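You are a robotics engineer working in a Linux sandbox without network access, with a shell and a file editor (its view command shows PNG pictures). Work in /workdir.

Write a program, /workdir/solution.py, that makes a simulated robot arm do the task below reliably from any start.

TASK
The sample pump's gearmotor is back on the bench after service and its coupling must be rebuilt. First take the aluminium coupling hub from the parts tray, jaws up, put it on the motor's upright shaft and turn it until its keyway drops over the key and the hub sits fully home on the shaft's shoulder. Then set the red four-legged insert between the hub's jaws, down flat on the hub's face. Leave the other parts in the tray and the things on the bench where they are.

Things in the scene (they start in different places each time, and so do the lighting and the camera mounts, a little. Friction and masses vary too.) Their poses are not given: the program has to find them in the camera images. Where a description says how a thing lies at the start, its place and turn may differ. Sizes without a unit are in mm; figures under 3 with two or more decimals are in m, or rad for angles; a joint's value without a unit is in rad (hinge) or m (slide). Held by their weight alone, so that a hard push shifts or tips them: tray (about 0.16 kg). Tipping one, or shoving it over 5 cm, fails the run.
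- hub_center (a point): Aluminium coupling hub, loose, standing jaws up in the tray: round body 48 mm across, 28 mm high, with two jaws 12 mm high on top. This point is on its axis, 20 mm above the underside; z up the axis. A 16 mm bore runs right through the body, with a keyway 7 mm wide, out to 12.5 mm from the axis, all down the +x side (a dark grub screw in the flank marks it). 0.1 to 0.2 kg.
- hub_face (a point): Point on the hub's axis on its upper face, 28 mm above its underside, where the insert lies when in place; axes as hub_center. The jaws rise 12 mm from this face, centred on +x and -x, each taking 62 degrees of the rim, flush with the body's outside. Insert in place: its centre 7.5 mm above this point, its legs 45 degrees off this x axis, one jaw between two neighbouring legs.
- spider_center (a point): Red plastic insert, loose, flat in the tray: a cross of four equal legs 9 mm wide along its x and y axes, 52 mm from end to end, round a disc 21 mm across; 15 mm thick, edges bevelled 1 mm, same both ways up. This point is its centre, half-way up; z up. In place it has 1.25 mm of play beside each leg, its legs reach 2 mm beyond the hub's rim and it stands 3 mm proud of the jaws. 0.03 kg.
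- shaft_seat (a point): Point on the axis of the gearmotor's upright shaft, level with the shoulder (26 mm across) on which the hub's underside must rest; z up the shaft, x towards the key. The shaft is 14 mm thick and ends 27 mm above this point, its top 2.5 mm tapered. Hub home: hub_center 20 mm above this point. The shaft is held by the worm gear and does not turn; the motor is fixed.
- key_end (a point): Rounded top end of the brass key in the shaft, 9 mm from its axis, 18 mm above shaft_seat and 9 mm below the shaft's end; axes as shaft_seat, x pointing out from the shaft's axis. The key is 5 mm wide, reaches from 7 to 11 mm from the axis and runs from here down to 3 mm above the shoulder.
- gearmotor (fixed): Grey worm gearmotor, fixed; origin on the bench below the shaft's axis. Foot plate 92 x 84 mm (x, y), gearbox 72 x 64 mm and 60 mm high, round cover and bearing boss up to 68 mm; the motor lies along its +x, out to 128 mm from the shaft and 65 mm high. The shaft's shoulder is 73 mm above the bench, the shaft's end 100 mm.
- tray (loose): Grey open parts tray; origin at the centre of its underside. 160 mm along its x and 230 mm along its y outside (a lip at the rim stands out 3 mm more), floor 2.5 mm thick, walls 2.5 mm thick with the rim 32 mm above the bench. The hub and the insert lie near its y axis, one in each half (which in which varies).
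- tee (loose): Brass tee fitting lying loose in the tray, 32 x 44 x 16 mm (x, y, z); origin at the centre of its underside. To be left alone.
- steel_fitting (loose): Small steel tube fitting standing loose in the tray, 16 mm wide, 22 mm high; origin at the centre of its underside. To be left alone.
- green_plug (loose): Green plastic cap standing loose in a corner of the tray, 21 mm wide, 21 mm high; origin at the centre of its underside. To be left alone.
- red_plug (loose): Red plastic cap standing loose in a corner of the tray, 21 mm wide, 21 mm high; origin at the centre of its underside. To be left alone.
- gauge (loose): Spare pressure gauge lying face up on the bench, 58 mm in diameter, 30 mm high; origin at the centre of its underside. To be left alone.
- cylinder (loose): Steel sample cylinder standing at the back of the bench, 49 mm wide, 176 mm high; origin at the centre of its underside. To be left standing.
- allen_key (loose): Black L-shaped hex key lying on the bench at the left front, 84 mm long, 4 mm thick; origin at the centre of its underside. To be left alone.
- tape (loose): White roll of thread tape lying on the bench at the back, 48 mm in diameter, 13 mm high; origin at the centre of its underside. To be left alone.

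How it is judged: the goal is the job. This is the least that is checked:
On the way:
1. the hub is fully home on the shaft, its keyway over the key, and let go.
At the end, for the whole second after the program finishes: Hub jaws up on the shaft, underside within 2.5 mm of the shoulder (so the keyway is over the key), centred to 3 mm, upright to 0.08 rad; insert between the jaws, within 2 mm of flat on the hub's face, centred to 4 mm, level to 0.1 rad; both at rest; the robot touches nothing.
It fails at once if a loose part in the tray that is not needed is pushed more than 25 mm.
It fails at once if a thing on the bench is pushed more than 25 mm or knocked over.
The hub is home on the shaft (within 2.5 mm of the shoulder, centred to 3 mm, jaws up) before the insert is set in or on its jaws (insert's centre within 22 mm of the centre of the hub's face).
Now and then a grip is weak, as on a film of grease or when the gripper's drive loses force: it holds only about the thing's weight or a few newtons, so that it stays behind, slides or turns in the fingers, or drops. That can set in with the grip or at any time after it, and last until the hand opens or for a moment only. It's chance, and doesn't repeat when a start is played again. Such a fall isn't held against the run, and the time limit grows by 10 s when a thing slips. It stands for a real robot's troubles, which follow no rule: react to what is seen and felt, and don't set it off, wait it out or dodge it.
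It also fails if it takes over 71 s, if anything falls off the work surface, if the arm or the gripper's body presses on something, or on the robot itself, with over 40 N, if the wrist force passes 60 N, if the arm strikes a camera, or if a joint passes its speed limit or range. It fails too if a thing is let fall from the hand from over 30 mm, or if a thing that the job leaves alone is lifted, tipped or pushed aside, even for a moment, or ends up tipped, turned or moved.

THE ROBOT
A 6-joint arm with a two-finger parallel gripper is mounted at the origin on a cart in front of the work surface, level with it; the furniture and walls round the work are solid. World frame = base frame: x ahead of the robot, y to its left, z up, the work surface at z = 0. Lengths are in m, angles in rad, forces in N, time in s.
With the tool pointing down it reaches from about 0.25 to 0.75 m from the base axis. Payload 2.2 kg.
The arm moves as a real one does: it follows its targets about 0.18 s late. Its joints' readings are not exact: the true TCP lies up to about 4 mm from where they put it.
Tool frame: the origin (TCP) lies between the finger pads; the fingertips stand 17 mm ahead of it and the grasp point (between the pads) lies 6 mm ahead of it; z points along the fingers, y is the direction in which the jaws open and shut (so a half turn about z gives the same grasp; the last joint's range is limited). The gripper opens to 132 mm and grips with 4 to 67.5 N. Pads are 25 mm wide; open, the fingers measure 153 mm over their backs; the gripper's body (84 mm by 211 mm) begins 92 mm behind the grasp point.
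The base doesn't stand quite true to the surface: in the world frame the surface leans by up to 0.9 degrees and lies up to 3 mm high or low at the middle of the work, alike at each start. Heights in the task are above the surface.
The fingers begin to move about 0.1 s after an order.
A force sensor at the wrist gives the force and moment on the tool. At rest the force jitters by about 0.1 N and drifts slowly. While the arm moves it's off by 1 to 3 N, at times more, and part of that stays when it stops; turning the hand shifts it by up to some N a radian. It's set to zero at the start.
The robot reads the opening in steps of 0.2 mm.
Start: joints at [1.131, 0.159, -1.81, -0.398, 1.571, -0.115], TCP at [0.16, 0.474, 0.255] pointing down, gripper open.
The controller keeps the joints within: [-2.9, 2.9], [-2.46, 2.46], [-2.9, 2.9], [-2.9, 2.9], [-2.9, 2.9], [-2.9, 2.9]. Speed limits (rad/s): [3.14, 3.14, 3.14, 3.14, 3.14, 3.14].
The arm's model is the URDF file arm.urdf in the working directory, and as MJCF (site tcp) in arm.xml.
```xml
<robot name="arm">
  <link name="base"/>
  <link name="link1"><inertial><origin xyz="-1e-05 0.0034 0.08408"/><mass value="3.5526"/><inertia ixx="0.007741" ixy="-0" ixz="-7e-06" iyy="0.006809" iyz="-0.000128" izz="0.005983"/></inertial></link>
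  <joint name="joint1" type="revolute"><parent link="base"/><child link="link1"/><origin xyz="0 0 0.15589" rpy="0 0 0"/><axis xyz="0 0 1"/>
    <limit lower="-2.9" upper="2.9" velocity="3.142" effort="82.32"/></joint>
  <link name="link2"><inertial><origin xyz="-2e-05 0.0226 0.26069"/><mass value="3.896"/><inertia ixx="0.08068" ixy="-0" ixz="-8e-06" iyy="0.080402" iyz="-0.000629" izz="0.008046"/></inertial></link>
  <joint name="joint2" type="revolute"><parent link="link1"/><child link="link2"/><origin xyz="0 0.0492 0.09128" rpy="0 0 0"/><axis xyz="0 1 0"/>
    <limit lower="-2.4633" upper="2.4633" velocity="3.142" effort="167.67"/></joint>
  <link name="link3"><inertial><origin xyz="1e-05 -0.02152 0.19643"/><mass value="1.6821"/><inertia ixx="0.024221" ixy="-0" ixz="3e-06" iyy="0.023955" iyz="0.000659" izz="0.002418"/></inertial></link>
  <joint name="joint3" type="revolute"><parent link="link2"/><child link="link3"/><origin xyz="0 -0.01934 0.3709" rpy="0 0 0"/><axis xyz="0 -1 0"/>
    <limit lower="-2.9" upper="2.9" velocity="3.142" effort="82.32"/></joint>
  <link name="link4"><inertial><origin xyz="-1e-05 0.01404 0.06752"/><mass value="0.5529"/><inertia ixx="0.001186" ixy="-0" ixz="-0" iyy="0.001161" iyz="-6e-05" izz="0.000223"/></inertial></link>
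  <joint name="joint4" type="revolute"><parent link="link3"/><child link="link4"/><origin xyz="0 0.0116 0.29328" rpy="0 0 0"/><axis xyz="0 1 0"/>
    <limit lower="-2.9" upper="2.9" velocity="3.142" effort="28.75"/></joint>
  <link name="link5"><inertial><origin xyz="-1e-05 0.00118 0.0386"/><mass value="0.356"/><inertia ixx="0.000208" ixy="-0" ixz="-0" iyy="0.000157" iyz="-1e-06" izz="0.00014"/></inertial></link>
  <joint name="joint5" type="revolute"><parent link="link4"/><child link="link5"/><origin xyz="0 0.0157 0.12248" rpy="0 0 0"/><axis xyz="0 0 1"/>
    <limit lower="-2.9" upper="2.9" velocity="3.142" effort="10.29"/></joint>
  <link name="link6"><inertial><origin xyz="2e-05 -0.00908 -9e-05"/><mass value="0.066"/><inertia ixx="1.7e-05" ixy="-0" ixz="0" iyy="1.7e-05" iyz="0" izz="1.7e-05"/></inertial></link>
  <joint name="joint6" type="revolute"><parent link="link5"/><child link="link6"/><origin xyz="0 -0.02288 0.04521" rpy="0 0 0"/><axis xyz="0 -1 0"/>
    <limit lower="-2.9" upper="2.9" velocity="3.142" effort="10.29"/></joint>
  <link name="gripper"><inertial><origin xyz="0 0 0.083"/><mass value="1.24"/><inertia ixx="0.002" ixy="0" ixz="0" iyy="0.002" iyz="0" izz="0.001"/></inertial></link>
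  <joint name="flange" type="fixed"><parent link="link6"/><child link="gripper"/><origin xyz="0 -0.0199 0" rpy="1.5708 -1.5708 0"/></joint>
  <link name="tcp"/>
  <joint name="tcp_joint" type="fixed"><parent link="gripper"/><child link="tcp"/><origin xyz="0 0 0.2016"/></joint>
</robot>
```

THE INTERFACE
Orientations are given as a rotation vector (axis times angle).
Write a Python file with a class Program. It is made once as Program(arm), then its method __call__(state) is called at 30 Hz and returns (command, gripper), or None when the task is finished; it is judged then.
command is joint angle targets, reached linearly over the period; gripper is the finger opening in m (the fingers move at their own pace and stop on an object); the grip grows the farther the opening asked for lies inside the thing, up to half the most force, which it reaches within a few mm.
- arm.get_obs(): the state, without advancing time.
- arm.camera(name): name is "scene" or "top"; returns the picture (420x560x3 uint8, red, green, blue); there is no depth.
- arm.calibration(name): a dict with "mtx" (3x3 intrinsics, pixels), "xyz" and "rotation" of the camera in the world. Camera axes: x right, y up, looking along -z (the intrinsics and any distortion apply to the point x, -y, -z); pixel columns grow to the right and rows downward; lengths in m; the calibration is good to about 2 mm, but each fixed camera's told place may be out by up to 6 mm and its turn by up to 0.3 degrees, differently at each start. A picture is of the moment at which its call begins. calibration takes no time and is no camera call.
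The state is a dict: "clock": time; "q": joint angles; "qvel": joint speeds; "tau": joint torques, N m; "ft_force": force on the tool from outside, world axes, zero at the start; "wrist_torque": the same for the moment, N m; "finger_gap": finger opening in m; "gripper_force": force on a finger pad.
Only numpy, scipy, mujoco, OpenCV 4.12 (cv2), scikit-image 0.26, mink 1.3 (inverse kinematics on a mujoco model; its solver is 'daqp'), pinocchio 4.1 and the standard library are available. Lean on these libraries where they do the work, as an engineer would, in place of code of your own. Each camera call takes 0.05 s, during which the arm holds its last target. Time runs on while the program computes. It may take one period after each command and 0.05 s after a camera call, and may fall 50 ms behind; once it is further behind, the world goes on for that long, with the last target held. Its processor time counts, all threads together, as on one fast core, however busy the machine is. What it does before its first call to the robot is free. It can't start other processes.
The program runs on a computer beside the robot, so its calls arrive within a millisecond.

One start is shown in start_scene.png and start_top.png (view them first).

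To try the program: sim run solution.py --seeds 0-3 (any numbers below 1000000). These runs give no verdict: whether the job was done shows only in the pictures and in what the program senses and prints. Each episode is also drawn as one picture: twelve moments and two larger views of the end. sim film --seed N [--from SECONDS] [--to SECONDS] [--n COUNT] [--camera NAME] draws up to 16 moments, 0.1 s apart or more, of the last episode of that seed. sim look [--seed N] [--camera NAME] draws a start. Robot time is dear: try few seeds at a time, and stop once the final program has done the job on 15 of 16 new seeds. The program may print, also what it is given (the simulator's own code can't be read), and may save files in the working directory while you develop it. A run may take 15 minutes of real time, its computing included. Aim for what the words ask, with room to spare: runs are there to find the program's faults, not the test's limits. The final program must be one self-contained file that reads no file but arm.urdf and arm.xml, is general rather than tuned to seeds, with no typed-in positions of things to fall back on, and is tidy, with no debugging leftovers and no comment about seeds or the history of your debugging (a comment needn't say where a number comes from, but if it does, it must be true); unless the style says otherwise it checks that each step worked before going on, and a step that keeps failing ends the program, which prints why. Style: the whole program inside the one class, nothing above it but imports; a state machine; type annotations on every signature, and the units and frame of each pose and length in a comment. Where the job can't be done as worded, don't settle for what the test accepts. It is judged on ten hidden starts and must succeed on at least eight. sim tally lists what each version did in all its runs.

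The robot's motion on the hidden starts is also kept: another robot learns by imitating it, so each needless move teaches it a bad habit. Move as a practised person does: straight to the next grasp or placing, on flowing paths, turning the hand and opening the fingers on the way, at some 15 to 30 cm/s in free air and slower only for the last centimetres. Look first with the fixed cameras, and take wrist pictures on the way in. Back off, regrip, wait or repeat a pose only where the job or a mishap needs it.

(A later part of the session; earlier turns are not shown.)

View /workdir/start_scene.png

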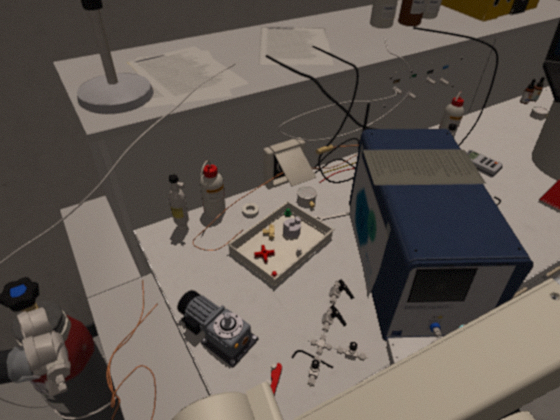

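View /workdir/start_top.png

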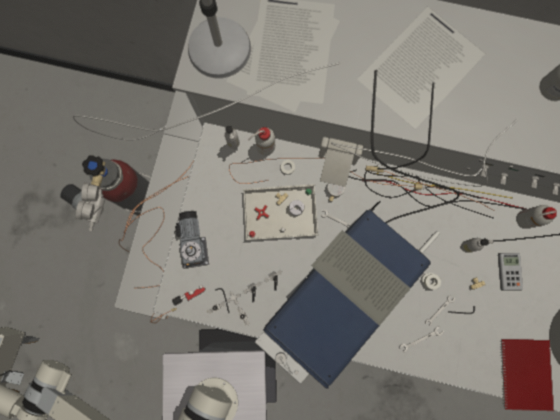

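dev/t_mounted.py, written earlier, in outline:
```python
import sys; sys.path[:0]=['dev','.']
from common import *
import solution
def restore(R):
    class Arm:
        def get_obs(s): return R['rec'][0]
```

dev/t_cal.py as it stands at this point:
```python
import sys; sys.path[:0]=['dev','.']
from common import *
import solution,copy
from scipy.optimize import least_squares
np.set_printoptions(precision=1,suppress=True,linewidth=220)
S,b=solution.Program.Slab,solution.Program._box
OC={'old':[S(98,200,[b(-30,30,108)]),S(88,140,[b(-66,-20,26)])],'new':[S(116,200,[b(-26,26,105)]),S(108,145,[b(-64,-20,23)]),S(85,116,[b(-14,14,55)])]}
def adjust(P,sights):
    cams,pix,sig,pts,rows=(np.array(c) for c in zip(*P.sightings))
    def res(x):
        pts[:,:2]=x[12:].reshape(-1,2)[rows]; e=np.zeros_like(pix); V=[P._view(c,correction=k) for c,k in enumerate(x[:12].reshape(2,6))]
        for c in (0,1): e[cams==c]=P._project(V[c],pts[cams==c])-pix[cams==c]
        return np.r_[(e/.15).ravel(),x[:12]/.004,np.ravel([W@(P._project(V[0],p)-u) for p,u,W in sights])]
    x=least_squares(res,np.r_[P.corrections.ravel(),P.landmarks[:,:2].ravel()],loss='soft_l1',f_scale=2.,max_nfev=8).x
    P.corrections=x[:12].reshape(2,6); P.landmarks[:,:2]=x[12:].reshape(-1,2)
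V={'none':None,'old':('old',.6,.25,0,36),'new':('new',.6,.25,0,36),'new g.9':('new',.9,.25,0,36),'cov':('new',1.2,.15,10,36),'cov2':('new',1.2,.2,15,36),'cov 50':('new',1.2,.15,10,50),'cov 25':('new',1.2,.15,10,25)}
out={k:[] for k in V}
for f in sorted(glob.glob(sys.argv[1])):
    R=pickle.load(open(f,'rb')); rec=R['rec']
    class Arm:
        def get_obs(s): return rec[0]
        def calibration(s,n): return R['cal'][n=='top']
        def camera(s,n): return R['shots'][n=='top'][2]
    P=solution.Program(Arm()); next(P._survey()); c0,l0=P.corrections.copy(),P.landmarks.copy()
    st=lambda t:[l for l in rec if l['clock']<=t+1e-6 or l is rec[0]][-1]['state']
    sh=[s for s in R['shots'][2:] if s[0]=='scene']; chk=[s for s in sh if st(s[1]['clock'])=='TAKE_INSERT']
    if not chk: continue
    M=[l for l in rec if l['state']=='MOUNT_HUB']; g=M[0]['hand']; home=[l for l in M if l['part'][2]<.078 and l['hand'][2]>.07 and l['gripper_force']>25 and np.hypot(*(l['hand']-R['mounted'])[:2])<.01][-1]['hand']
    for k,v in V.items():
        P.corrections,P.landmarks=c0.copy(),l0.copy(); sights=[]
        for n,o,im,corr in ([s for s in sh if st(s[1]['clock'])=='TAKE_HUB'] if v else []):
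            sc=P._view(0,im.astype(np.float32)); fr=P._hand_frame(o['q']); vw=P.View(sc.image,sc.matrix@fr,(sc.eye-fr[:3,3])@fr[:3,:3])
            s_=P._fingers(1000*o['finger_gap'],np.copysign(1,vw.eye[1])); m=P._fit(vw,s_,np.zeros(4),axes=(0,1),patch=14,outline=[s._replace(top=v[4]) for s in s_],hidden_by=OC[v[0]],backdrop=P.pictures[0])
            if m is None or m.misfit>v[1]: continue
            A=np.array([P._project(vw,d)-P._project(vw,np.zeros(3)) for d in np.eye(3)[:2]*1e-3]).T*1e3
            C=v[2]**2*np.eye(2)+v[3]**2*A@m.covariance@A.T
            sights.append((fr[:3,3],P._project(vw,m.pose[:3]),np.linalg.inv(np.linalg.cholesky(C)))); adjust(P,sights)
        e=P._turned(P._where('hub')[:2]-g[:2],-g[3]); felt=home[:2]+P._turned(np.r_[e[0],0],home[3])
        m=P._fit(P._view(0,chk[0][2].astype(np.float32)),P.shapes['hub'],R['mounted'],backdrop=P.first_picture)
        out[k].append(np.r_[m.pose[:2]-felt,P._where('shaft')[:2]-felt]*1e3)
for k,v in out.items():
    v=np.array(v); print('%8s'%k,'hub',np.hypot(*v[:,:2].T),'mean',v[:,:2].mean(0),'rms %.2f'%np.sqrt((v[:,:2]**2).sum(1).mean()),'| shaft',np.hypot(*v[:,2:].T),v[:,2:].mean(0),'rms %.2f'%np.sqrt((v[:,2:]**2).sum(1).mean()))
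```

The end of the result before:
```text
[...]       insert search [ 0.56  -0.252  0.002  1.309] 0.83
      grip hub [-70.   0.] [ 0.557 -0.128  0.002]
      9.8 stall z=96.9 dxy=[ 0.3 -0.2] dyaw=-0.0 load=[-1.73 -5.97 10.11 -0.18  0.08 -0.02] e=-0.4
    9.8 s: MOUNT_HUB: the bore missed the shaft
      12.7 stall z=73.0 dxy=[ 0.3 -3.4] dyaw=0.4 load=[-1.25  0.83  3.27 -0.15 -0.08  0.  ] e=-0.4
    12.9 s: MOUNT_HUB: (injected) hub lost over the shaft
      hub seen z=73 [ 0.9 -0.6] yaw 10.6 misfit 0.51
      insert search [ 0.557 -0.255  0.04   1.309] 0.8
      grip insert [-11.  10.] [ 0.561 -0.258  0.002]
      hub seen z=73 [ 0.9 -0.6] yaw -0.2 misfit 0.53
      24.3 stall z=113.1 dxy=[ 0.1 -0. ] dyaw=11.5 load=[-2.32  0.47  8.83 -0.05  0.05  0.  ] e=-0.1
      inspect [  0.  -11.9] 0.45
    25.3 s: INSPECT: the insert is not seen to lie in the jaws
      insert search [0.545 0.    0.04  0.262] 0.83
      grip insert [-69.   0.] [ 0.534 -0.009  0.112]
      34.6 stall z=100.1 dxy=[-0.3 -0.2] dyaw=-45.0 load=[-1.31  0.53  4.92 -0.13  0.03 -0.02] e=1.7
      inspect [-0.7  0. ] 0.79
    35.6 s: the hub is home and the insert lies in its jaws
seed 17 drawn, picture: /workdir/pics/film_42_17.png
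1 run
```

```bash
cd /workdir && OMP_NUM_THREADS=1 python dev/t_sight2.py 'data/run_[fg]*' old; OMP_NUM_THREADS=1 python - <<'EOF'
import sys; sys.path[:0]=['dev','.']
from t_mounted import *
for f in sorted(glob.glob('data/run_[dfg]*')):
    R=pickle.load(open(f,'rb')); print(f,R['corr']*1e3)
R=pickle.load(open('data/run_g_0.09509.pkl','rb')); sh=R['lm'][0]
for l in R['rec']:
    if 7.9<l['clock']<13 and int(round(l['clock']*30))%3==0: print('%.2f'%l['clock'],(l['part'][:3]-sh[:3])*1e3,np.degrees(l['hand'][3]).round(),(l['target']-l['hand'])[:3]*1e3,l['ft_force']-l['tare'][:3],l['wrist_torque']-l['tare'][3:])
EOF
```

View /tmp/b.png

```text
data/run_f_0.08365.pkl
   [0.46 0.02 0.18] n 478 misfit 0.27 resid px [-0.01 -0.04] sig px*10 [0.16 0.18]
   [ 0.53 -0.09  0.16] n 487 misfit 0.25 resid px [ 0.02 -0.1 ] sig px*10 [0.1  0.15]
   [ 0.62 -0.21  0.14] n 441 misfit 0.24 resid px [-0.06 -0.01] sig px*10 [0.07 0.18]
   [ 0.63 -0.25  0.08] n 397 misfit 0.38 resid px [ 0.11 -0.35] sig px*10 [0.09 0.31]
data/run_g_0.09509.pkl
   [0.38 0.13 0.18] n 395 misfit 0.68 resid px [-1.    0.09] sig px*10 [0.34 0.35]
   [0.45 0.03 0.17] n 520 misfit 0.49 resid px [ 0.19 -0.5 ] sig px*10 [0.11 0.31]
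   [ 0.53 -0.1   0.14] n 491 misfit 0.21 resid px [ 0.02 -0.05] sig px*10 [0.13 0.16]
   [ 0.55 -0.13  0.08] n 428 misfit 0.41 resid px [-0. -0.] sig px*10 [0.12 0.15]
data/run_d_0.06837.pkl [[ 4.56 -0.4   1.48 -0.02  2.92  1.36]
 [ 1.14 -1.6  -5.46 -1.44  0.21 -4.29]]
data/run_d_0.09143.pkl [[ 3.19 -1.37 -1.05  2.47  1.8   0.14]
 [-1.17 -0.48 -2.21 -0.73  2.7  -0.91]]
data/run_d_0.09256.pkl [[ -3.03   5.32   4.46  -3.47   0.53  -6.8 ]
 [ -0.02  -1.65   3.64  -1.65   0.29 -10.31]]
data/run_d_0.10335.pkl [[ 1.23 -1.28 -0.51  2.59  3.03  0.19]
 [-0.49 -1.22 -1.51 -1.84  1.54 -1.16]]
data/run_f_0.08365.pkl [[ 0.25 -3.6   0.89 -1.57  2.93 -0.25]
 [-0.69  2.81  1.93  2.08 -0.47 -0.93]]
data/run_g_0.09509.pkl [[-3.79  1.08  1.44 -0.29  2.52 -5.65]
 [ 0.97 -0.78  0.14 -1.24 -1.65 -1.04]]
```

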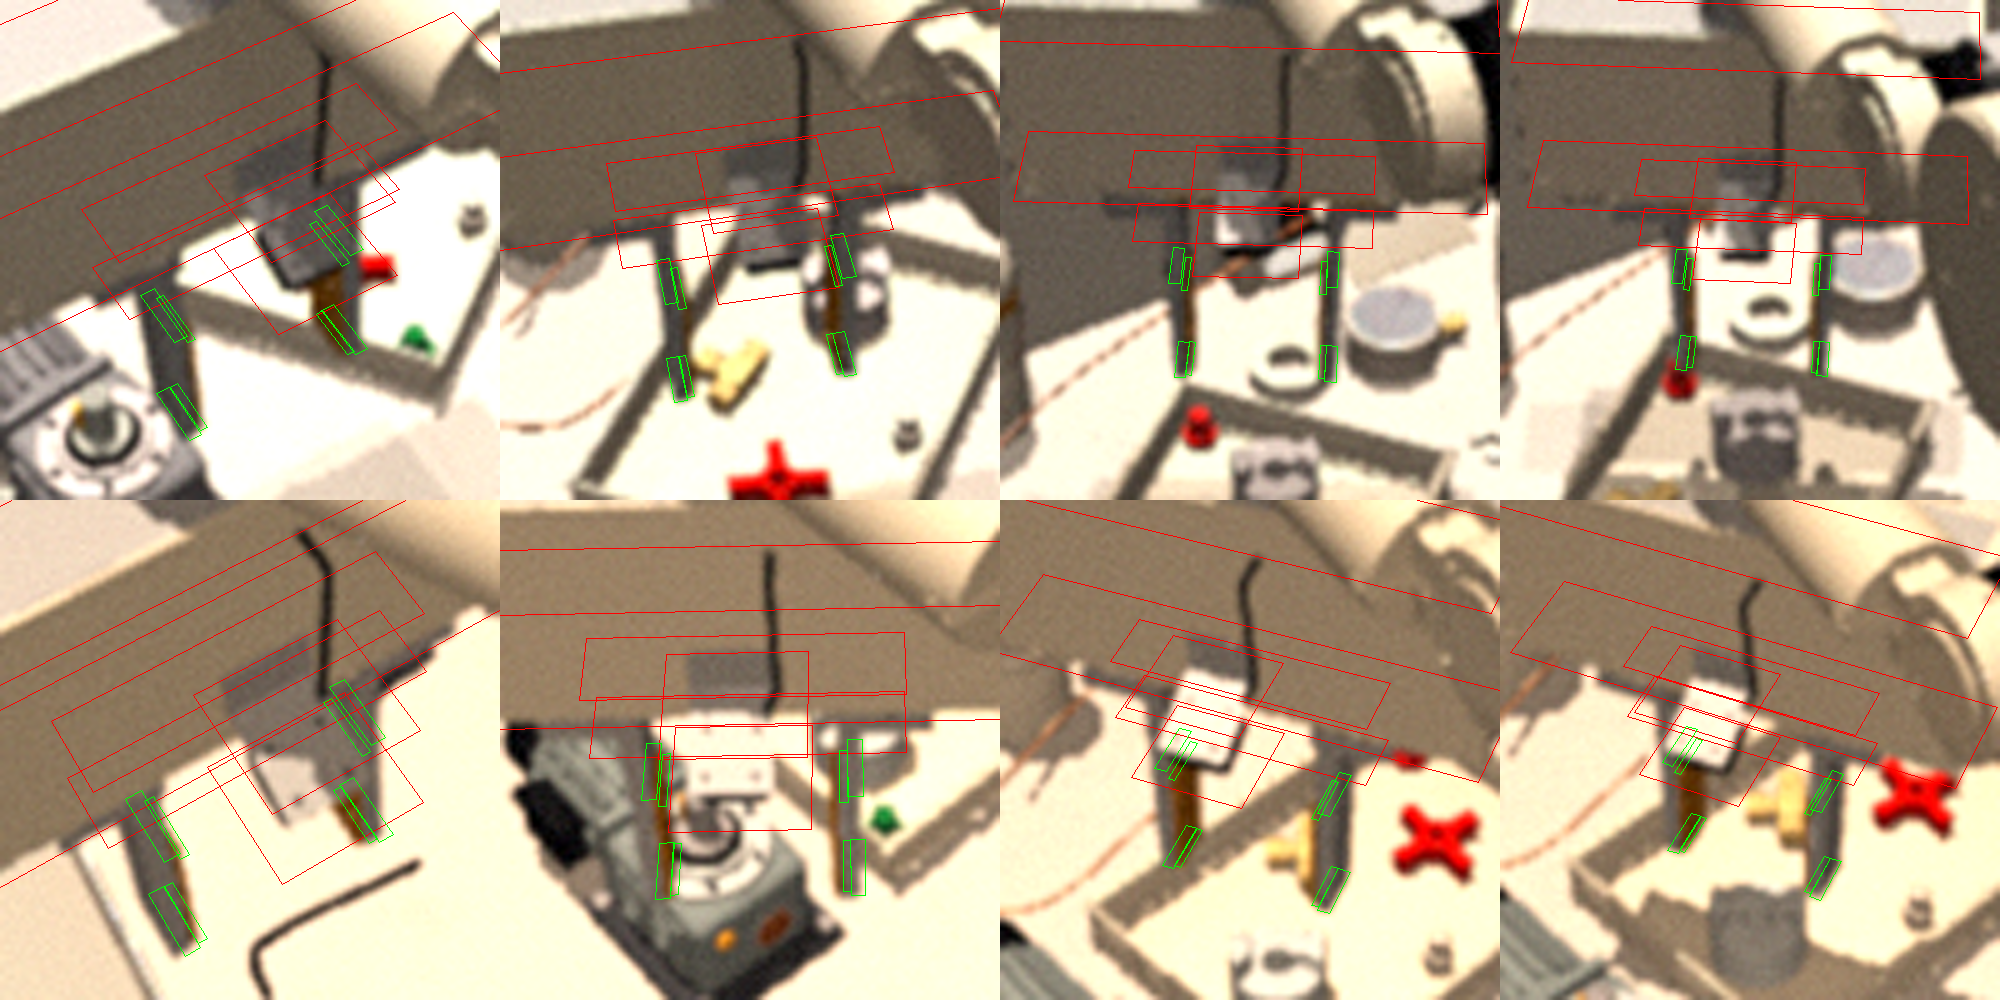

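```bash
cd /workdir && python - <<'EOF'
s=open('dev/t_cal.py').read()
s=s.replace("cams,pix,sig,pts,rows=","cams,pix,_,pts,rows=")
i=s.index("V={"); j=s.index("\n",i)
s=s[:i]+"V={'1':('new',1.2,.15,12,45,1,3),'2':('new',1.2,.15,12,45,2,3),'3':('new',1.2,.15,12,45,3,3),'2 m5':('new',1.2,.15,12,45,2,5),'truth':('new',1.2,.15,12,45,2,3)}"+s[j:]
s=s.replace("""        for n,o,im,corr in ([s for s in sh if st(s[1]['clock'])=='TAKE_HUB'] if v else []):
""","""        log=[]
        for it,(n,o,im,corr) in enumerate([s for s in sh if st(s[1]['clock'])=='TAKE_HUB'][:4]*(1+(k=='truth'))):
            if it==4: sights=[]; log=[]; keep=P.corrections.copy()
            if it>=4: P.corrections=keep.copy()
""")
s=s.replace("m=P._fit(vw,s_,np.zeros(4),axes=(0,1),patch=14,outline=[s._replace(top=v[4]) for s in s_],hidden_by=OC[v[0]],backdrop=P.pictures[0])","""p=np.zeros(4)
            for r in range(v[5]):
                m=P._fit(vw,s_,p,axes=(0,1),patch=14 if r==v[5]-1 or v[6]==3 else 40,margin=3 if r==v[5]-1 else v[6],outline=[s._replace(top=v[4]) for s in s_],hidden_by=OC[v[0]],backdrop=P.pictures[0]); p=m.pose
            log.append(np.r_[P._project(vw,p[:3])-P._project(P._view(0,correction=c0[0]),fr[:3,3]),m.misfit])""")
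s=s.replace("        e=P._turned(","        if len(sys.argv)>2: print(f[-13:],'%6s'%k,*np.array(log))\n        e=P._turned(")
s=s.replace("chk=[s for s in sh if st(s[1]['clock'])=='TAKE_INSERT']","chk=[s for s in sh if st(s[1]['clock'])=='TAKE_INSERT'][-1:]")
open('dev/t_cal.py','w').write(s)
EOF
OMP_NUM_THREADS=1 python dev/t_cal.py 'data/run_[abcdg]*' v
```

```text
b_0.07222.pkl      1 [-1.3 -0.4  0.4] [-1.2 -1.   0.4] [-1.  -1.4  0.2] [-0.8 -1.5  0.7]
b_0.07222.pkl      2 [-1.2 -0.3  0.5] [-1.2 -1.1  0.4] [-1.  -1.5  0.2] [-0.7 -1.5  0.8]
b_0.07222.pkl      3 [-1.2 -0.4  0.5] [-1.2 -1.1  0.4] [-1.  -1.5  0.2] [-0.7 -1.5  0.8]
b_0.07222.pkl   2 m5 [-1.2 -0.3  0.5] [-1.1 -0.8  0.4] [-1.  -1.4  0.2] [-0.8 -1.4  0.8]
b_0.07222.pkl  truth [-1.3 -0.6  0.5] [-1.1 -1.1  0.4] [-0.9 -1.5  0.3] [-0.7 -1.5  0.8]
b_0.07440.pkl      1 [1.9 2.7 0.6] [1.4 2.1 0.3] [1.2 1.  0.5] [1.3 0.4 0.4]
b_0.07440.pkl      2 [2.  3.1 0.4] [1.4 2.1 0.3] [1.2 1.  0.5] [1.3 0.3 0.5]
b_0.07440.pkl      3 [2.  3.1 0.4] [1.4 2.1 0.3] [1.2 1.  0.5] [1.3 0.3 0.5]
b_0.07440.pkl   2 m5 [2.  3.1 0.4] [1.4 2.1 0.3] [1.2 1.  0.5] [1.3 0.3 0.5]
b_0.07440.pkl  truth [2.  3.  0.4] [1.5 2.  0.3] [1.1 1.  0.5] [1.3 0.3 0.5]
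c_0.07380.pkl      1 [-2.1  0.9  0.3] [-1.8  0.4  0.4] [-1.5 -0.2  0.3] [-2.1 -0.1  0.3]
c_0.07380.pkl      2 [-2.4  0.7  0.4] [-1.8  0.4  0.4] [-1.5 -0.2  0.3] [-2.1 -0.1  0.3]
c_0.07380.pkl      3 [-2.4  0.7  0.4] [-1.8  0.4  0.4] [-1.5 -0.2  0.3] [-2.1 -0.1  0.3]
c_0.07380.pkl   2 m5 [-2.5  0.8  0.4] [-1.8  0.3  0.4] [-1.5 -0.1  0.3] [-2.1 -0.1  0.3]
c_0.07380.pkl  truth [-2.4  0.6  0.4] [-1.8  0.3  0.4] [-1.6 -0.2  0.3] [-2.1 -0.1  0.3]
c_0.08351.pkl      1 [-1.1  1.2  0.4] [-1.1  1.2  0.2] [-1.2  0.4  0.2] [-1.3  0.   0.2]
c_0.08351.pkl      2 [-0.8  1.9  0.3] [-1.1  1.2  0.2] [-1.1  0.4  0.2] [-1.2  0.   0.2]
c_0.08351.pkl      3 [-0.8  2.   0.2] [-1.1  1.2  0.2] [-1.1  0.4  0.2] [-1.2  0.   0.2]
c_0.08351.pkl   2 m5 [-0.8  1.9  0.2] [-1.1  1.2  0.2] [-1.1  0.4  0.2] [-1.2  0.   0.2]
c_0.08351.pkl  truth [-0.8  1.9  0.2] [-1.   1.3  0.2] [-1.1  0.4  0.2] [-1.2 -0.   0.2]
c_0.08697.pkl      1 [0.6 0.2 0.5] [ 0.4 -0.   0.6] [0.4 0.1 0.6] [0.3 0.2 0.9]
c_0.08697.pkl      2 [0.5 0.2 0.6] [0.4 0.  0.6] [0.4 0.  0.6] [0.3 0.2 0.9]
c_0.08697.pkl      3 [0.5 0.2 0.6] [ 0.4 -0.   0.6] [0.4 0.1 0.6] [0.3 0.2 0.9]
c_0.08697.pkl   2 m5 [0.5 0.2 0.6] [ 0.4 -0.   0.6] [0.4 0.  0.6] [0.3 0.2 0.9]
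c_0.08697.pkl  truth [0.5 0.2 0.6] [ 0.4 -0.   0.6] [0.4 0.  0.6] [0.3 0.3 0.9]
c_0.10315.pkl      1 [-0.4  0.2  0.5] [-1.5  1.5  0.4] [-1.8  1.2  0.3] [-1.7  0.9  0.2]
c_0.10315.pkl      2 [-0.5  0.3  0.5] [-1.5  1.6  0.4] [-1.8  1.3  0.3] [-1.7  0.9  0.2]
c_0.10315.pkl      3 [-0.4  0.5  0.5] [-1.5  1.5  0.4] [-1.8  1.2  0.3] [-1.7  0.9  0.2]
c_0.10315.pkl   2 m5 [-0.5  0.5  0.5] [-1.5  1.6  0.4] [-1.8  1.2  0.3] [-1.7  1.   0.2]
c_0.10315.pkl  truth [-1.8  1.9  0.4] [-1.6  1.6  0.3] [-1.8  1.3  0.3] [-1.7  0.9  0.2]
d_0.06837.pkl      1 [0.3 0.8 0.2] [0.3 0.7 0.3] [ 0.2 -0.1  0.2] [ 0.1 -1.4  0.2]
d_0.06837.pkl      2 [0.4 0.8 0.2] [0.4 0.7 0.3] [ 0.1 -0.1  0.2] [ 0.1 -1.4  0.3]
d_0.06837.pkl      3 [0.3 0.8 0.2] [0.3 0.7 0.3] [ 0.2 -0.1  0.2] [ 0.1 -1.4  0.3]
d_0.06837.pkl   2 m5 [0.4 0.9 0.2] [0.4 0.7 0.3] [ 0.2 -0.1  0.2] [ 0.1 -1.5  0.3]
d_0.06837.pkl  truth [0.4 0.8 0.2] [0.4 0.6 0.3] [ 0.1 -0.3  0.2] [ 0.1 -1.5  0.3]
d_0.09143.pkl      1 [-0.2  0.1  0.3] [-0.3 -0.4  0.4] [-0.3 -0.9  0.4] [-0.4 -1.   0.6]
d_0.09143.pkl      2 [-0.2  0.1  0.3] [-0.3 -0.4  0.4] [-0.3 -0.9  0.5] [-0.4 -1.1  0.6]
d_0.09143.pkl      3 [-0.2  0.1  0.3] [-0.3 -0.4  0.4] [-0.3 -0.9  0.5] [-0.4 -1.1  0.6]
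d_0.09143.pkl   2 m5 [-0.2  0.1  0.3] [-0.3 -0.4  0.4] [-0.3 -0.9  0.5] [-0.4 -1.1  0.6]
d_0.09143.pkl  truth [-0.2  0.   0.3] [-0.3 -0.4  0.4] [-0.3 -0.8  0.5] [-0.4 -1.   0.6]
d_0.09256.pkl      1 [ 0.1 -0.6  0.5] [-1.8  1.1  0.3] [-2.1  0.6  0.2] [-2.1  0.4  0.3]
d_0.09256.pkl      2 [ 0.1 -1.1  0.4] [-1.8  1.1  0.3] [-2.1  0.6  0.2] [-2.1  0.4  0.3]
d_0.09256.pkl      3 [ 0.1 -1.3  0.4] [-1.8  1.1  0.3] [-2.1  0.6  0.2] [-2.1  0.4  0.3]
d_0.09256.pkl   2 m5 [-1.9  1.4  0.5] [-1.9  1.1  0.3] [-2.1  0.6  0.2] [-2.1  0.2  0.3]
d_0.09256.pkl  truth [-1.7  2.3  0.4] [-1.9  1.1  0.3] [-2.1  0.5  0.2] [-2.1  0.4  0.3]
d_0.10335.pkl      1 [-0.8  1.   1. ] [-0.7  0.6  0.4] [-0.9 -0.1  0.2] [-0.8 -0.3  0.6]
d_0.10335.pkl      2 [-0.8  1.1  0.9] [-0.7  0.6  0.4] [-0.9 -0.1  0.3] [-0.8 -0.3  0.6]
d_0.10335.pkl      3 [-0.8  1.   0.9] [-0.7  0.6  0.4] [-0.9 -0.1  0.3] [-0.8 -0.3  0.6]
d_0.10335.pkl   2 m5 [-0.8  1.1  0.9] [-0.7  0.6  0.4] [-0.9 -0.1  0.3] [-0.8 -0.3  0.6]
d_0.10335.pkl  truth [-0.8  0.9  0.9] [-0.7  0.4  0.4] [-0.9 -0.1  0.3] [-0.8 -0.3  0.6]
g_0.09509.pkl      1 [-0.4 -0.9  0.7] [-1.8  0.   0.5] [-1.7 -0.4  0.2] [-1.6 -0.4  0.4]
g_0.09509.pkl      2 [-0.5 -0.9  0.8] [-1.8  0.1  0.5] [-1.7 -0.4  0.2] [-1.6 -0.4  0.4]
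g_0.09509.pkl      3 [-0.6 -1.   0.8] [-1.9  0.2  0.5] [-1.7 -0.4  0.2] [-1.6 -0.4  0.4]
g_0.09509.pkl   2 m5 [-2.   0.4  0.2] [-1.9  0.1  0.5] [-1.7 -0.5  0.2] [-1.7 -0.4  0.4]
g_0.09509.pkl  truth [-2.1  0.4  0.2] [-1.8  0.2  0.5] [-1.7 -0.4  0.2] [-1.6 -0.4  0.4]
       1 hub [0.1 0.2 0.5 0.9 1.3 0.5 0.8 1.3 1.3 0.6 7.4] mean [-0.2  0.6] rms 2.38 | shaft [1.1 1.7 0.9 0.4 0.5 1.  0.9 1.8 0.7 0.2 3.8] [-0.6  0.5] rms 1.53
       2 hub [0.1 0.4 0.4 1.5 1.3 0.5 0.9 1.3 1.4 0.7 7.4] mean [-0.2  0.5] rms 2.41 | shaft [1.1 1.4 1.1 0.6 0.4 1.  0.8 1.8 0.8 0.3 3.7] [-0.6  0.4] rms 1.48
       3 hub [0.2 0.6 0.5 1.6 1.3 0.4 0.8 1.2 1.4 0.6 7. ] mean [-0.1  0.5] rms 2.31 | shaft [1.  1.4 1.  0.8 0.4 1.  0.9 1.8 0.8 0.3 3.7] [-0.6  0.4] rms 1.48
    2 m5 hub [0.1 0.6 0.4 1.5 1.3 0.3 1.1 1.4 0.5 0.6 7.1] mean [-0.3  0.4] rms 2.30 | shaft [1.1 1.3 1.1 0.6 0.4 1.  0.8 1.9 0.3 0.2 3. ] [-0.7  0.3] rms 1.32
   truth hub [0.2 0.2 0.4 1.5 1.2 0.3 0.3 1.4 0.3 0.8 7.8] mean [-0.5  0.5] rms 2.47 | shaft [1.2 1.4 1.  0.6 0.4 1.3 1.3 1.8 0.5 0.4 2.8] [-0.8  0.3] rms 1.35
```

```bash
cd /workdir && OMP_NUM_THREADS=1 python - <<'EOF'
import sys; sys.path[:0]=['dev','.']
from t_mounted import *
R=pickle.load(open('data/run_g_0.09509.pkl','rb')); sh=R['lm'][0]; print(R['lm'])
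for l in R['rec'][::3]:
    if 7.9<l['clock']<13 or 4.5<l['clock']<6: print('%.2f'%l['clock'],(l['part'][:3]-sh[:3])*1e3,np.degrees(l['hand'][3]).round(),(l['target']-l['hand'])[:3]*1e3,l['ft_force']-l['tare'][:3],l['wrist_torque']-l['tare'][3:],l['finger_gap']*1e3)
EOF
```

```text
[[ 0.53 -0.01  0.    0.14]
 [ 0.56 -0.26  0.    1.37]
 [ 0.55 -0.13  0.   -2.38]
 [ 0.56 -0.26  0.    1.37]
 [ 0.53 -0.01  0.11  0.37]]
4.55 [  20.81 -119.49   34.5 ] -70.0 [ -0.24   0.21 -13.11] [ 2.6  -4.56  0.06] [0.11 0.11 0.15] 59.996
4.65 [  20.73 -119.53   28.1 ] -70.0 [ -0.16   0.25 -11.65] [ 2.11 -3.62 -0.52] [0.11 0.07 0.14] 59.996
4.75 [  20.58 -119.54   22.11] -70.0 [-0.01  0.25 -9.18] [ 2.21 -3.52 -0.28] [0.12 0.09 0.15] 59.996
4.85 [  20.44 -119.53   17.13] -70.0 [ 0.13  0.25 -6.12] [ 3.1  -3.85  0.07] [0.11 0.1  0.15] 59.996
4.95 [  20.4  -119.54   13.66] -70.0 [ 0.17  0.26 -3.16] [ 2.47 -3.31  0.13] [0.11 0.1  0.15] 59.996
5.05 [  20.4  -119.56   11.61] -70.0 [ 0.17  0.28 -1.11] [ 2.4  -3.83 -0.17] [0.11 0.08 0.15] 59.996
5.15 [  20.48 -119.59   10.88] -70.0 [ 0.09  0.31 -0.38] [ 2.11 -3.73  0.36] [0.1  0.08 0.15] 54.272
5.25 [  20.47 -119.32    2.5 ] -70.0 [-0.03  0.39  1.01] [ 1.78 -3.5   0.3 ] [0.18 0.15 0.14] 47.488
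5.35 [  20.49 -119.32    2.5 ] -70.0 [-0.05  0.4   7.5 ] [ 1.48 -3.73  0.84] [0.09 0.21 0.15] 47.488
5.45 [  20.2  -119.22    2.52] -70.0 [ 0.24  0.29 20.15] [ 2.67 -4.1  -0.8 ] [ 0.07 -0.04  0.15] 47.488
5.55 [  17.43 -118.24    6.39] -70.0 [ 3.01 -0.69 34.97] [ 2.01 -4.   -2.29] [0.11 0.06 0.15] 47.488
5.65 [  15.72 -117.58   18.27] -70.0 [ 4.72 -1.34 47.78] [ 1.91 -3.42 -2.76] [0.11 0.11 0.15] 47.488
5.75 [  15.94 -117.57   36.44] -70.0 [ 4.28 -0.06 57.55] [ 2.04 -2.97 -2.42] [0.11 0.06 0.14] 47.488
5.85 [  16.56 -117.67   59.94] -70.0 [ 2.19  8.68 60.47] [ 2.16 -3.59 -2.1 ] [0.07 0.07 0.13] 47.488
5.95 [  16.51 -117.     86.31] -69.0 [ 0.15 20.16 47.88] [ 2.47 -4.69  0.19] [0.01 0.09 0.14] 47.488
7.95 [  0.33  -1.92 125.7 ] 74.0 [ -0.33   1.92 -13.66] [ 0.07  0.92 -1.49] [0.01 0.   0.  ] 47.488
8.05 [ -0.03  -0.83 118.78] 74.0 [  0.03   0.83 -10.82] [ 0.41  0.23 -0.67] [-0.02 -0.02  0.01] 47.488
8.15 [ -0.17  -0.36 112.96] 74.0 [ 0.17  0.36 -7.57] [ 0.48 -0.22 -0.82] [-0.01 -0.02  0.01] 47.488
8.25 [ -0.18  -0.16 108.7 ] 74.0 [ 0.18  0.16 -5.7 ] [-0.07 -0.06 -0.4 ] [ 0.01  0.   -0.  ] 47.488
8.35 [ -0.04  -0.08 105.89] 74.0 [ 0.04  0.08 -4.39] [-0.29  0.02 -0.07] [-0.   -0.01 -0.  ] 47.488
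8.45 [  0.02  -0.04 103.61] 74.0 [-0.02  0.04 -3.61] [-0.54  0.21  0.06] [-0.01 -0.01 -0.  ] 47.488
8.55 [  0.02  -0.02 101.79] 74.0 [-0.02  0.02 -3.25] [0.13 0.06 0.2 ] [ 0.   -0.   -0.01] 47.488
8.65 [  0.05  -0.01 100.21] 74.0 [-0.05  0.01 -3.64] [-0.14  0.31  0.33] [-0.01 -0.    0.01] 47.488
8.75 [ 0.1  -0.03 98.66] 74.0 [-0.1   0.03 -4.57] [-0.28  0.35  0.34] [-0.11 -0.    0.01] 47.488
8.85 [ 1.05 -0.44 97.53] 74.0 [-1.1   0.3  -1.07] [-1.43 -4.35  6.82] [-1.16  0.49  0.01] 47.488
8.95 [ 1.32 -0.71 97.13] 74.0 [-1.51  0.17 -0.96] [-1.54 -5.64  7.38] [-1.45  0.45  0.02] 47.488
9.05 [ 1.33 -0.72 97.13] 74.0 [-1.62 -0.24 -1.39] [-1.32 -5.64  7.04] [-1.46  0.44  0.01] 47.488
9.15 [ 1.32 -0.71 97.13] 74.0 [-1.72 -0.67 -1.79] [-1.58 -5.7   7.27] [-1.46  0.46  0.02] 47.488
9.25 [ 1.32 -0.71 97.11] 74.0 [-1.84 -1.08 -2.16] [-1.64 -5.38  7.94] [-1.45  0.51  0.02] 47.488
9.35 [ 1.33 -0.72 97.06] 74.0 [-1.97 -1.48 -2.3 ] [-1.96 -5.72  8.72] [-1.44  0.57  0.01] 47.488
9.45 [ 1.33 -0.72 97.02] 74.0 [-2.16 -1.89 -2.35] [-2.44 -5.37  9.36] [-1.44  0.64  0.01] 47.488
9.55 [ 1.33 -0.72 96.99] 74.0 [-2.35 -2.28 -2.34] [-2.37 -5.52  9.91] [-1.47  0.63  0.01] 47.488
9.65 [ 1.32 -0.73 96.95] 74.0 [-2.51 -2.7  -2.29] [-2.15 -5.9  10.02] [-1.51  0.58  0.01] 47.488
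9.75 [ 1.3  -0.74 96.91] 75.0 [-2.66 -3.14 -2.22] [-1.81 -5.89 10.11] [-1.54  0.52 -0.  ] 47.488
9.85 [ 1.25 -0.8  96.85] 75.0 [-2.61 -3.46 -1.59] [-0.92 -6.05  9.5 ] [-1.56  0.29 -0.  ] 47.488
9.95 [ 1.11 -1.02 96.71] 75.0 [-1.77 -2.74  2.7 ] [-0.87 -5.28  7.62] [-1.3   0.15  0.  ] 47.488
10.05 [ 1.02 -1.1  96.66] 75.0 [-1.13 -2.26  6.01] [ 1.13 -4.99  7.36] [-1.33 -0.22  0.  ] 47.488
10.15 [-0.32 -1.48 95.91] 75.0 [ 0.51 -1.66  8.56] [10.75 -9.52 -2.82] [-2.47 -2.67  0.01] 47.488
10.25 [-0.65 -1.2  97.17] 75.0 [ 0.91 -1.9   7.68] [ 4.29 -2.45  4.04] [-0.83 -0.98  0.01] 47.488
10.35 [-1.4  -0.78 98.37] 75.0 [ 1.66 -2.32  6.48] [ 2.19 -2.    2.62] [-0.56 -0.64  0.01] 47.488
10.45 [-2.05 -0.25 99.47] 75.0 [ 2.3  -2.85  5.38] [ 0.68 -0.53 -0.  ] [-0.11 -0.11 -0.  ] 47.488
10.55 [ -2.01  -0.11 100.8 ] 75.0 [ 2.27 -2.99  4.05] [ 0.39 -0.52 -0.04] [ 0.02  0.03 -0.01] 47.488
10.65 [ -1.01  -0.5  102.54] 75.0 [ 1.27 -2.6   2.31] [-0.07 -0.13 -0.05] [ 0.01 -0.01 -0.01] 47.488
10.75 [ -0.39  -1.44 103.65] 75.0 [ 0.64 -1.66  1.2 ] [0.04 0.31 0.19] [-0.02  0.    0.01] 47.488
10.85 [ -0.13  -2.16 104.18] 75.0 [ 0.38 -0.93  0.67] [-0.05 -0.19 -0.21] [ 0.    0.01 -0.01] 47.488
10.95 [  0.03  -2.6  104.45] 75.0 [ 0.23 -0.5  -1.59] [-0.11  0.02  0.08] [-0.   -0.01  0.  ] 47.488
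11.05 [  0.01  -2.81 104.44] 75.0 [ 0.25 -0.29 -3.06] [-0.09  0.04 -0.19] [-0.    0.    0.01] 47.488
11.15 [  0.11  -2.9  104.49] 75.0 [ 0.14 -0.19 -4.62] [-0.26  0.16 -0.38] [ 0.    0.03 -0.  ] 47.488
11.25 [  1.87  -3.14 105.57] 75.0 [-1.62  0.05 -7.14] [-0.02  0.01  0.66] [ 0.   -0.02  0.  ] 47.488
11.35 [  2.97  -3.31 104.56] 75.0 [-2.71  0.21 -8.62] [ 0.31 -0.31 -0.04] [ 0.   -0.02 -0.  ] 47.488
11.45 [  2.31  -3.24 101.32] 75.0 [-2.05  0.14 -7.39] [-0.23  0.11  0.07] [-0.  0. -0.] 47.488
11.55 [ 1.18 -3.11 97.49] 75.0 [-0.92  0.01 -5.04] [-0.13  0.86 -0.18] [-0.01  0.02  0.02] 47.488
11.65 [ 0.7  -3.06 94.83] 75.0 [-0.44 -0.04 -3.87] [-0.41 -0.1   0.09] [-0.01  0.01  0.  ] 47.488
11.75 [ 0.57 -3.09 92.96] 75.0 [-0.32 -0.   -3.49] [0.07 0.46 0.09] [0.   0.02 0.  ] 47.488
11.85 [ 0.46 -3.18 91.29] 75.0 [-0.21  0.08 -4.29] [ 0.2   0.11 -0.05] [-0.01  0.01  0.01] 47.488
11.95 [ 0.47 -3.19 89.53] 75.0 [-0.21  0.1  -5.5 ] [0.09 0.73 0.12] [-0.01  0.    0.01] 47.488
12.05 [ 0.43 -3.2  87.06] 75.0 [-0.17  0.11 -5.85] [0.19 0.07 0.54] [-0.01 -0.01  0.  ] 47.488
12.15 [ 0.3  -3.21 84.17] 75.0 [-0.05  0.11 -5.88] [0.04 0.43 0.1 ] [-0.02  0.01  0.01] 47.488
12.25 [ 0.27 -3.22 81.28] 75.0 [-0.02  0.13 -5.46] [0.07 0.48 0.21] [-0.01  0.01  0.01] 47.488
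12.35 [ 0.22 -3.34 78.42] 75.0 [ 0.04  0.24 -4.09] [ 0.25  0.1  -0.02] [-0.03 -0.01  0.01] 47.488
12.45 [ 0.14 -3.34 76.11] 75.0 [ 0.12  0.25 -3.29] [-0.2   0.66 -0.57] [-0.02 -0.01  0.01] 47.488
12.55 [ 0.22 -3.37 74.46] 75.0 [ 0.03  0.27 -3.13] [-0.53  0.85 -0.25] [-0.02 -0.    0.02] 47.488
12.65 [ 0.31 -3.36 73.  ] 75.0 [-0.11  0.29 -1.19] [-2.75  1.16  6.18] [ 0.2   0.48 -0.01] 47.488
12.75 [ 1.44 -3.55 73.01] 75.0 [-0.19  0.03  0.  ] [-1.71  0.68  7.97] [0.03 0.47 0.01] 47.488
12.85 [ 1.27 -3.53 72.76] 75.0 [-0.02  0.01  0.25] [-0.38  0.72  0.19] [ 0.01  0.06 -0.  ] 50.668
12.95 [ 1.41 -3.54 72.92] 75.0 [ 0.03 -0.    4.51] [0.16 0.69 2.17] [-0.01 -0.04  0.01] 65.296
```

```bash
cd /workdir && python - <<'EOF'
s=open('dev/t_cal.py').read()
i=s.index("V={"); j=s.index("\n",i)
s=s[:i]+"V={'1':('new',1.2,.15,12,45,1,3),'2 m5':('new',1.2,.15,12,45,2,5),'2 m7':('new',1.2,.15,12,45,2,7),'drop':('new',1.2,.15,12,45,1,3),'drop m5':('new',1.2,.15,12,45,2,5),'truth':('new',1.2,.15,12,45,2,3)}"+s[j:]
s=s.replace("=='TAKE_HUB'][:4]*","=='TAKE_HUB'][('drop' in k):4]*")
s=s.replace("=='TAKE_INSERT'][-1:]","=='TAKE_INSERT'][:1]")
s=s.replace("            for r in range(v[5]):\n","            import time; t0=time.process_time()\n            for r in range(v[5]):\n")
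s=s.replace("margin=3 if r==v[5]-1 else v[6],","margin=3 if r==v[5]-1 else v[6],fine=4 if r==v[5]-1 else 2,")
s=s.replace(",m.misfit])",",m.misfit,1e3*(time.process_time()-t0)])")
open('dev/t_cal.py','w').write(s)
EOF
OMP_NUM_THREADS=1 python dev/t_cal.py 'data/run_[abcdg]*' v | grep -E "rms|0.10315|0.09256|g_|07440"
```

```text
b_0.07440.pkl      1 [ 1.9  2.7  0.6 40.6] [ 1.4  2.1  0.3 18.7] [ 1.2  1.   0.5 23.4] [ 1.3  0.4  0.4 18. ]
b_0.07440.pkl   2 m5 [ 2.   3.   0.4 62.2] [ 1.4  2.   0.3 26.3] [ 1.2  1.   0.5 30.1] [ 1.3  0.3  0.5 45.6]
b_0.07440.pkl   2 m7 [ 2.   3.1  0.4 59.6] [ 1.4  2.1  0.3 32.2] [ 1.2  1.   0.5 33.7] [ 1.3  0.3  0.5 37.3]
b_0.07440.pkl   drop [ 1.5  1.9  0.4 30. ] [ 1.2  1.   0.5 20.1] [ 1.3  0.4  0.4 14.5]
b_0.07440.pkl drop m5 [ 1.4  2.   0.3 43.8] [ 1.2  1.   0.5 26.4] [ 1.3  0.3  0.5 38.1]
b_0.07440.pkl  truth [ 2.   3.   0.4 39.6] [ 1.5  1.9  0.4 42.2] [ 1.1  1.   0.6 24. ] [ 1.3  0.3  0.5 37.6]
c_0.10315.pkl      1 [-0.4  0.2  0.5 21. ] [-1.5  1.5  0.4 30.9] [-1.8  1.2  0.3 20.7] [-1.7  0.9  0.2 14.8]
c_0.10315.pkl   2 m5 [-1.3  1.3  0.5 71. ] [-1.5  1.5  0.4 21. ] [-1.8  1.1  0.3 33.8] [-1.7  0.9  0.2 26.2]
c_0.10315.pkl   2 m7 [-1.6  1.8  0.4 61.3] [-1.5  1.5  0.4 26.3] [-1.8  1.1  0.3 32.1] [-1.8  0.9  0.2 30.6]
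c_0.10315.pkl   drop [-1.5  1.4  0.4 30.5] [-1.8  1.1  0.3 16.2] [-1.7  0.9  0.2 16. ]
c_0.10315.pkl drop m5 [-1.5  1.5  0.4 41. ] [-1.8  1.1  0.3 28.7] [-1.8  0.9  0.2 31.5]
c_0.10315.pkl  truth [-1.8  1.9  0.4 40.7] [-1.6  1.6  0.3 25.2] [-1.8  1.2  0.3 20.6] [-1.7  0.9  0.2 22. ]
d_0.09256.pkl      1 [ 0.1 -0.6  0.5 28.5] [-1.8  1.1  0.3 24.9] [-2.1  0.6  0.2 16.5] [-2.1  0.4  0.3 15.2]
d_0.09256.pkl   2 m5 [-1.6  2.3  0.4 50. ] [-1.9  1.1  0.3 43. ] [-2.1  0.6  0.2 28.9] [-2.1  0.2  0.3 43.5]
d_0.09256.pkl   2 m7 [-1.6  2.3  0.4 52.7] [-1.9  1.2  0.3 30.3] [-2.1  0.5  0.2 41.3] [-2.1  0.1  0.3 40.1]
d_0.09256.pkl   drop [-1.8  1.1  0.3 24.5] [-2.1  0.6  0.2 20.3] [-2.1  0.2  0.3 26.8]
d_0.09256.pkl drop m5 [-1.9  1.1  0.3 36.9] [-2.1  0.6  0.2 27.2] [-2.1  0.2  0.3 45.7]
d_0.09256.pkl  truth [-1.7  2.3  0.4 43. ] [-1.9  1.2  0.3 35.9] [-2.1  0.6  0.2 32.5] [-2.1  0.4  0.3 22.5]
g_0.09509.pkl      1 [-0.4 -0.9  0.7 27. ] [-1.8  0.   0.5 26. ] [-1.7 -0.4  0.2 20.4] [-1.6 -0.4  0.4  7.4]
g_0.09509.pkl   2 m5 [-2.   0.3  0.2 43.7] [-1.9  0.1  0.5 26.2] [-1.7 -0.5  0.2 40.5] [-1.7 -0.5  0.4 30.2]
g_0.09509.pkl   2 m7 [-2.   0.4  0.2 46. ] [-1.9  0.2  0.5 28.3] [-1.7 -0.5  0.2 34.7] [-1.7 -0.5  0.4 31.2]
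g_0.09509.pkl   drop [-1.7 -0.   0.5 26.2] [-1.7 -0.5  0.2 21.1] [-1.6 -0.4  0.4 16.7]
g_0.09509.pkl drop m5 [-1.8  0.1  0.5 36.1] [-1.7 -0.5  0.2 28.6] [-1.7 -0.5  0.4 26.7]
g_0.09509.pkl  truth [-2.   0.3  0.2 35.7] [-1.9  0.2  0.5 50.2] [-1.7 -0.5  0.2 48.4] [-1.7 -0.5  0.4 26.7]
       1 hub [0.1 0.2 0.5 0.9 1.3 0.5 0.8 1.3 1.3 0.6 3. ] mean [0.2 0.4] rms 1.22 | shaft [1.1 1.7 0.9 0.4 0.5 1.  0.9 1.8 0.7 0.2 3.8] [-0.6  0.5] rms 1.53
    2 m5 hub [0.1 0.3 0.4 1.5 1.3 0.3 0.7 1.4 0.1 0.7 2. ] mean [0.  0.1] rms 1.01 | shaft [1.1 1.4 1.1 0.6 0.5 1.3 1.  1.9 0.6 0.4 3.1] [-0.8  0.3] rms 1.39
    2 m7 hub [0.1 0.5 0.5 1.5 1.3 0.6 0.8 1.4 0.1 0.7 2. ] mean [0.  0.1] rms 1.03 | shaft [1.1 1.3 1.  0.6 0.4 1.4 0.9 2.  0.6 0.3 3.1] [-0.8  0.3] rms 1.39
    drop hub [0.6 1.7 1.2 0.8 1.4 0.6 0.4 2.2 0.6 0.6 2.5] mean [-0.2  0.7] rms 1.33 | shaft [1.5 2.9 0.8 0.6 0.6 1.4 1.4 2.7 0.3 0.4 3.5] [-0.9  0.8] rms 1.80
 drop m5 hub [0.7 1.3 0.9 1.  1.3 0.5 0.4 2.4 0.5 0.6 2.3] mean [-0.2  0.6] rms 1.28 | shaft [1.5 2.5 0.9 0.4 0.6 1.4 1.5 3.  0.3 0.4 3.3] [-1.   0.7] rms 1.78
   truth hub [0.2 0.1 0.4 1.5 1.2 0.5 0.4 1.4 0.2 0.8 2.1] mean [-0.   0.2] rms 1.03 | shaft [1.2 1.5 1.1 0.6 0.4 1.3 1.4 1.9 0.5 0.5 3.2] [-0.8  0.4] rms 1.45
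```

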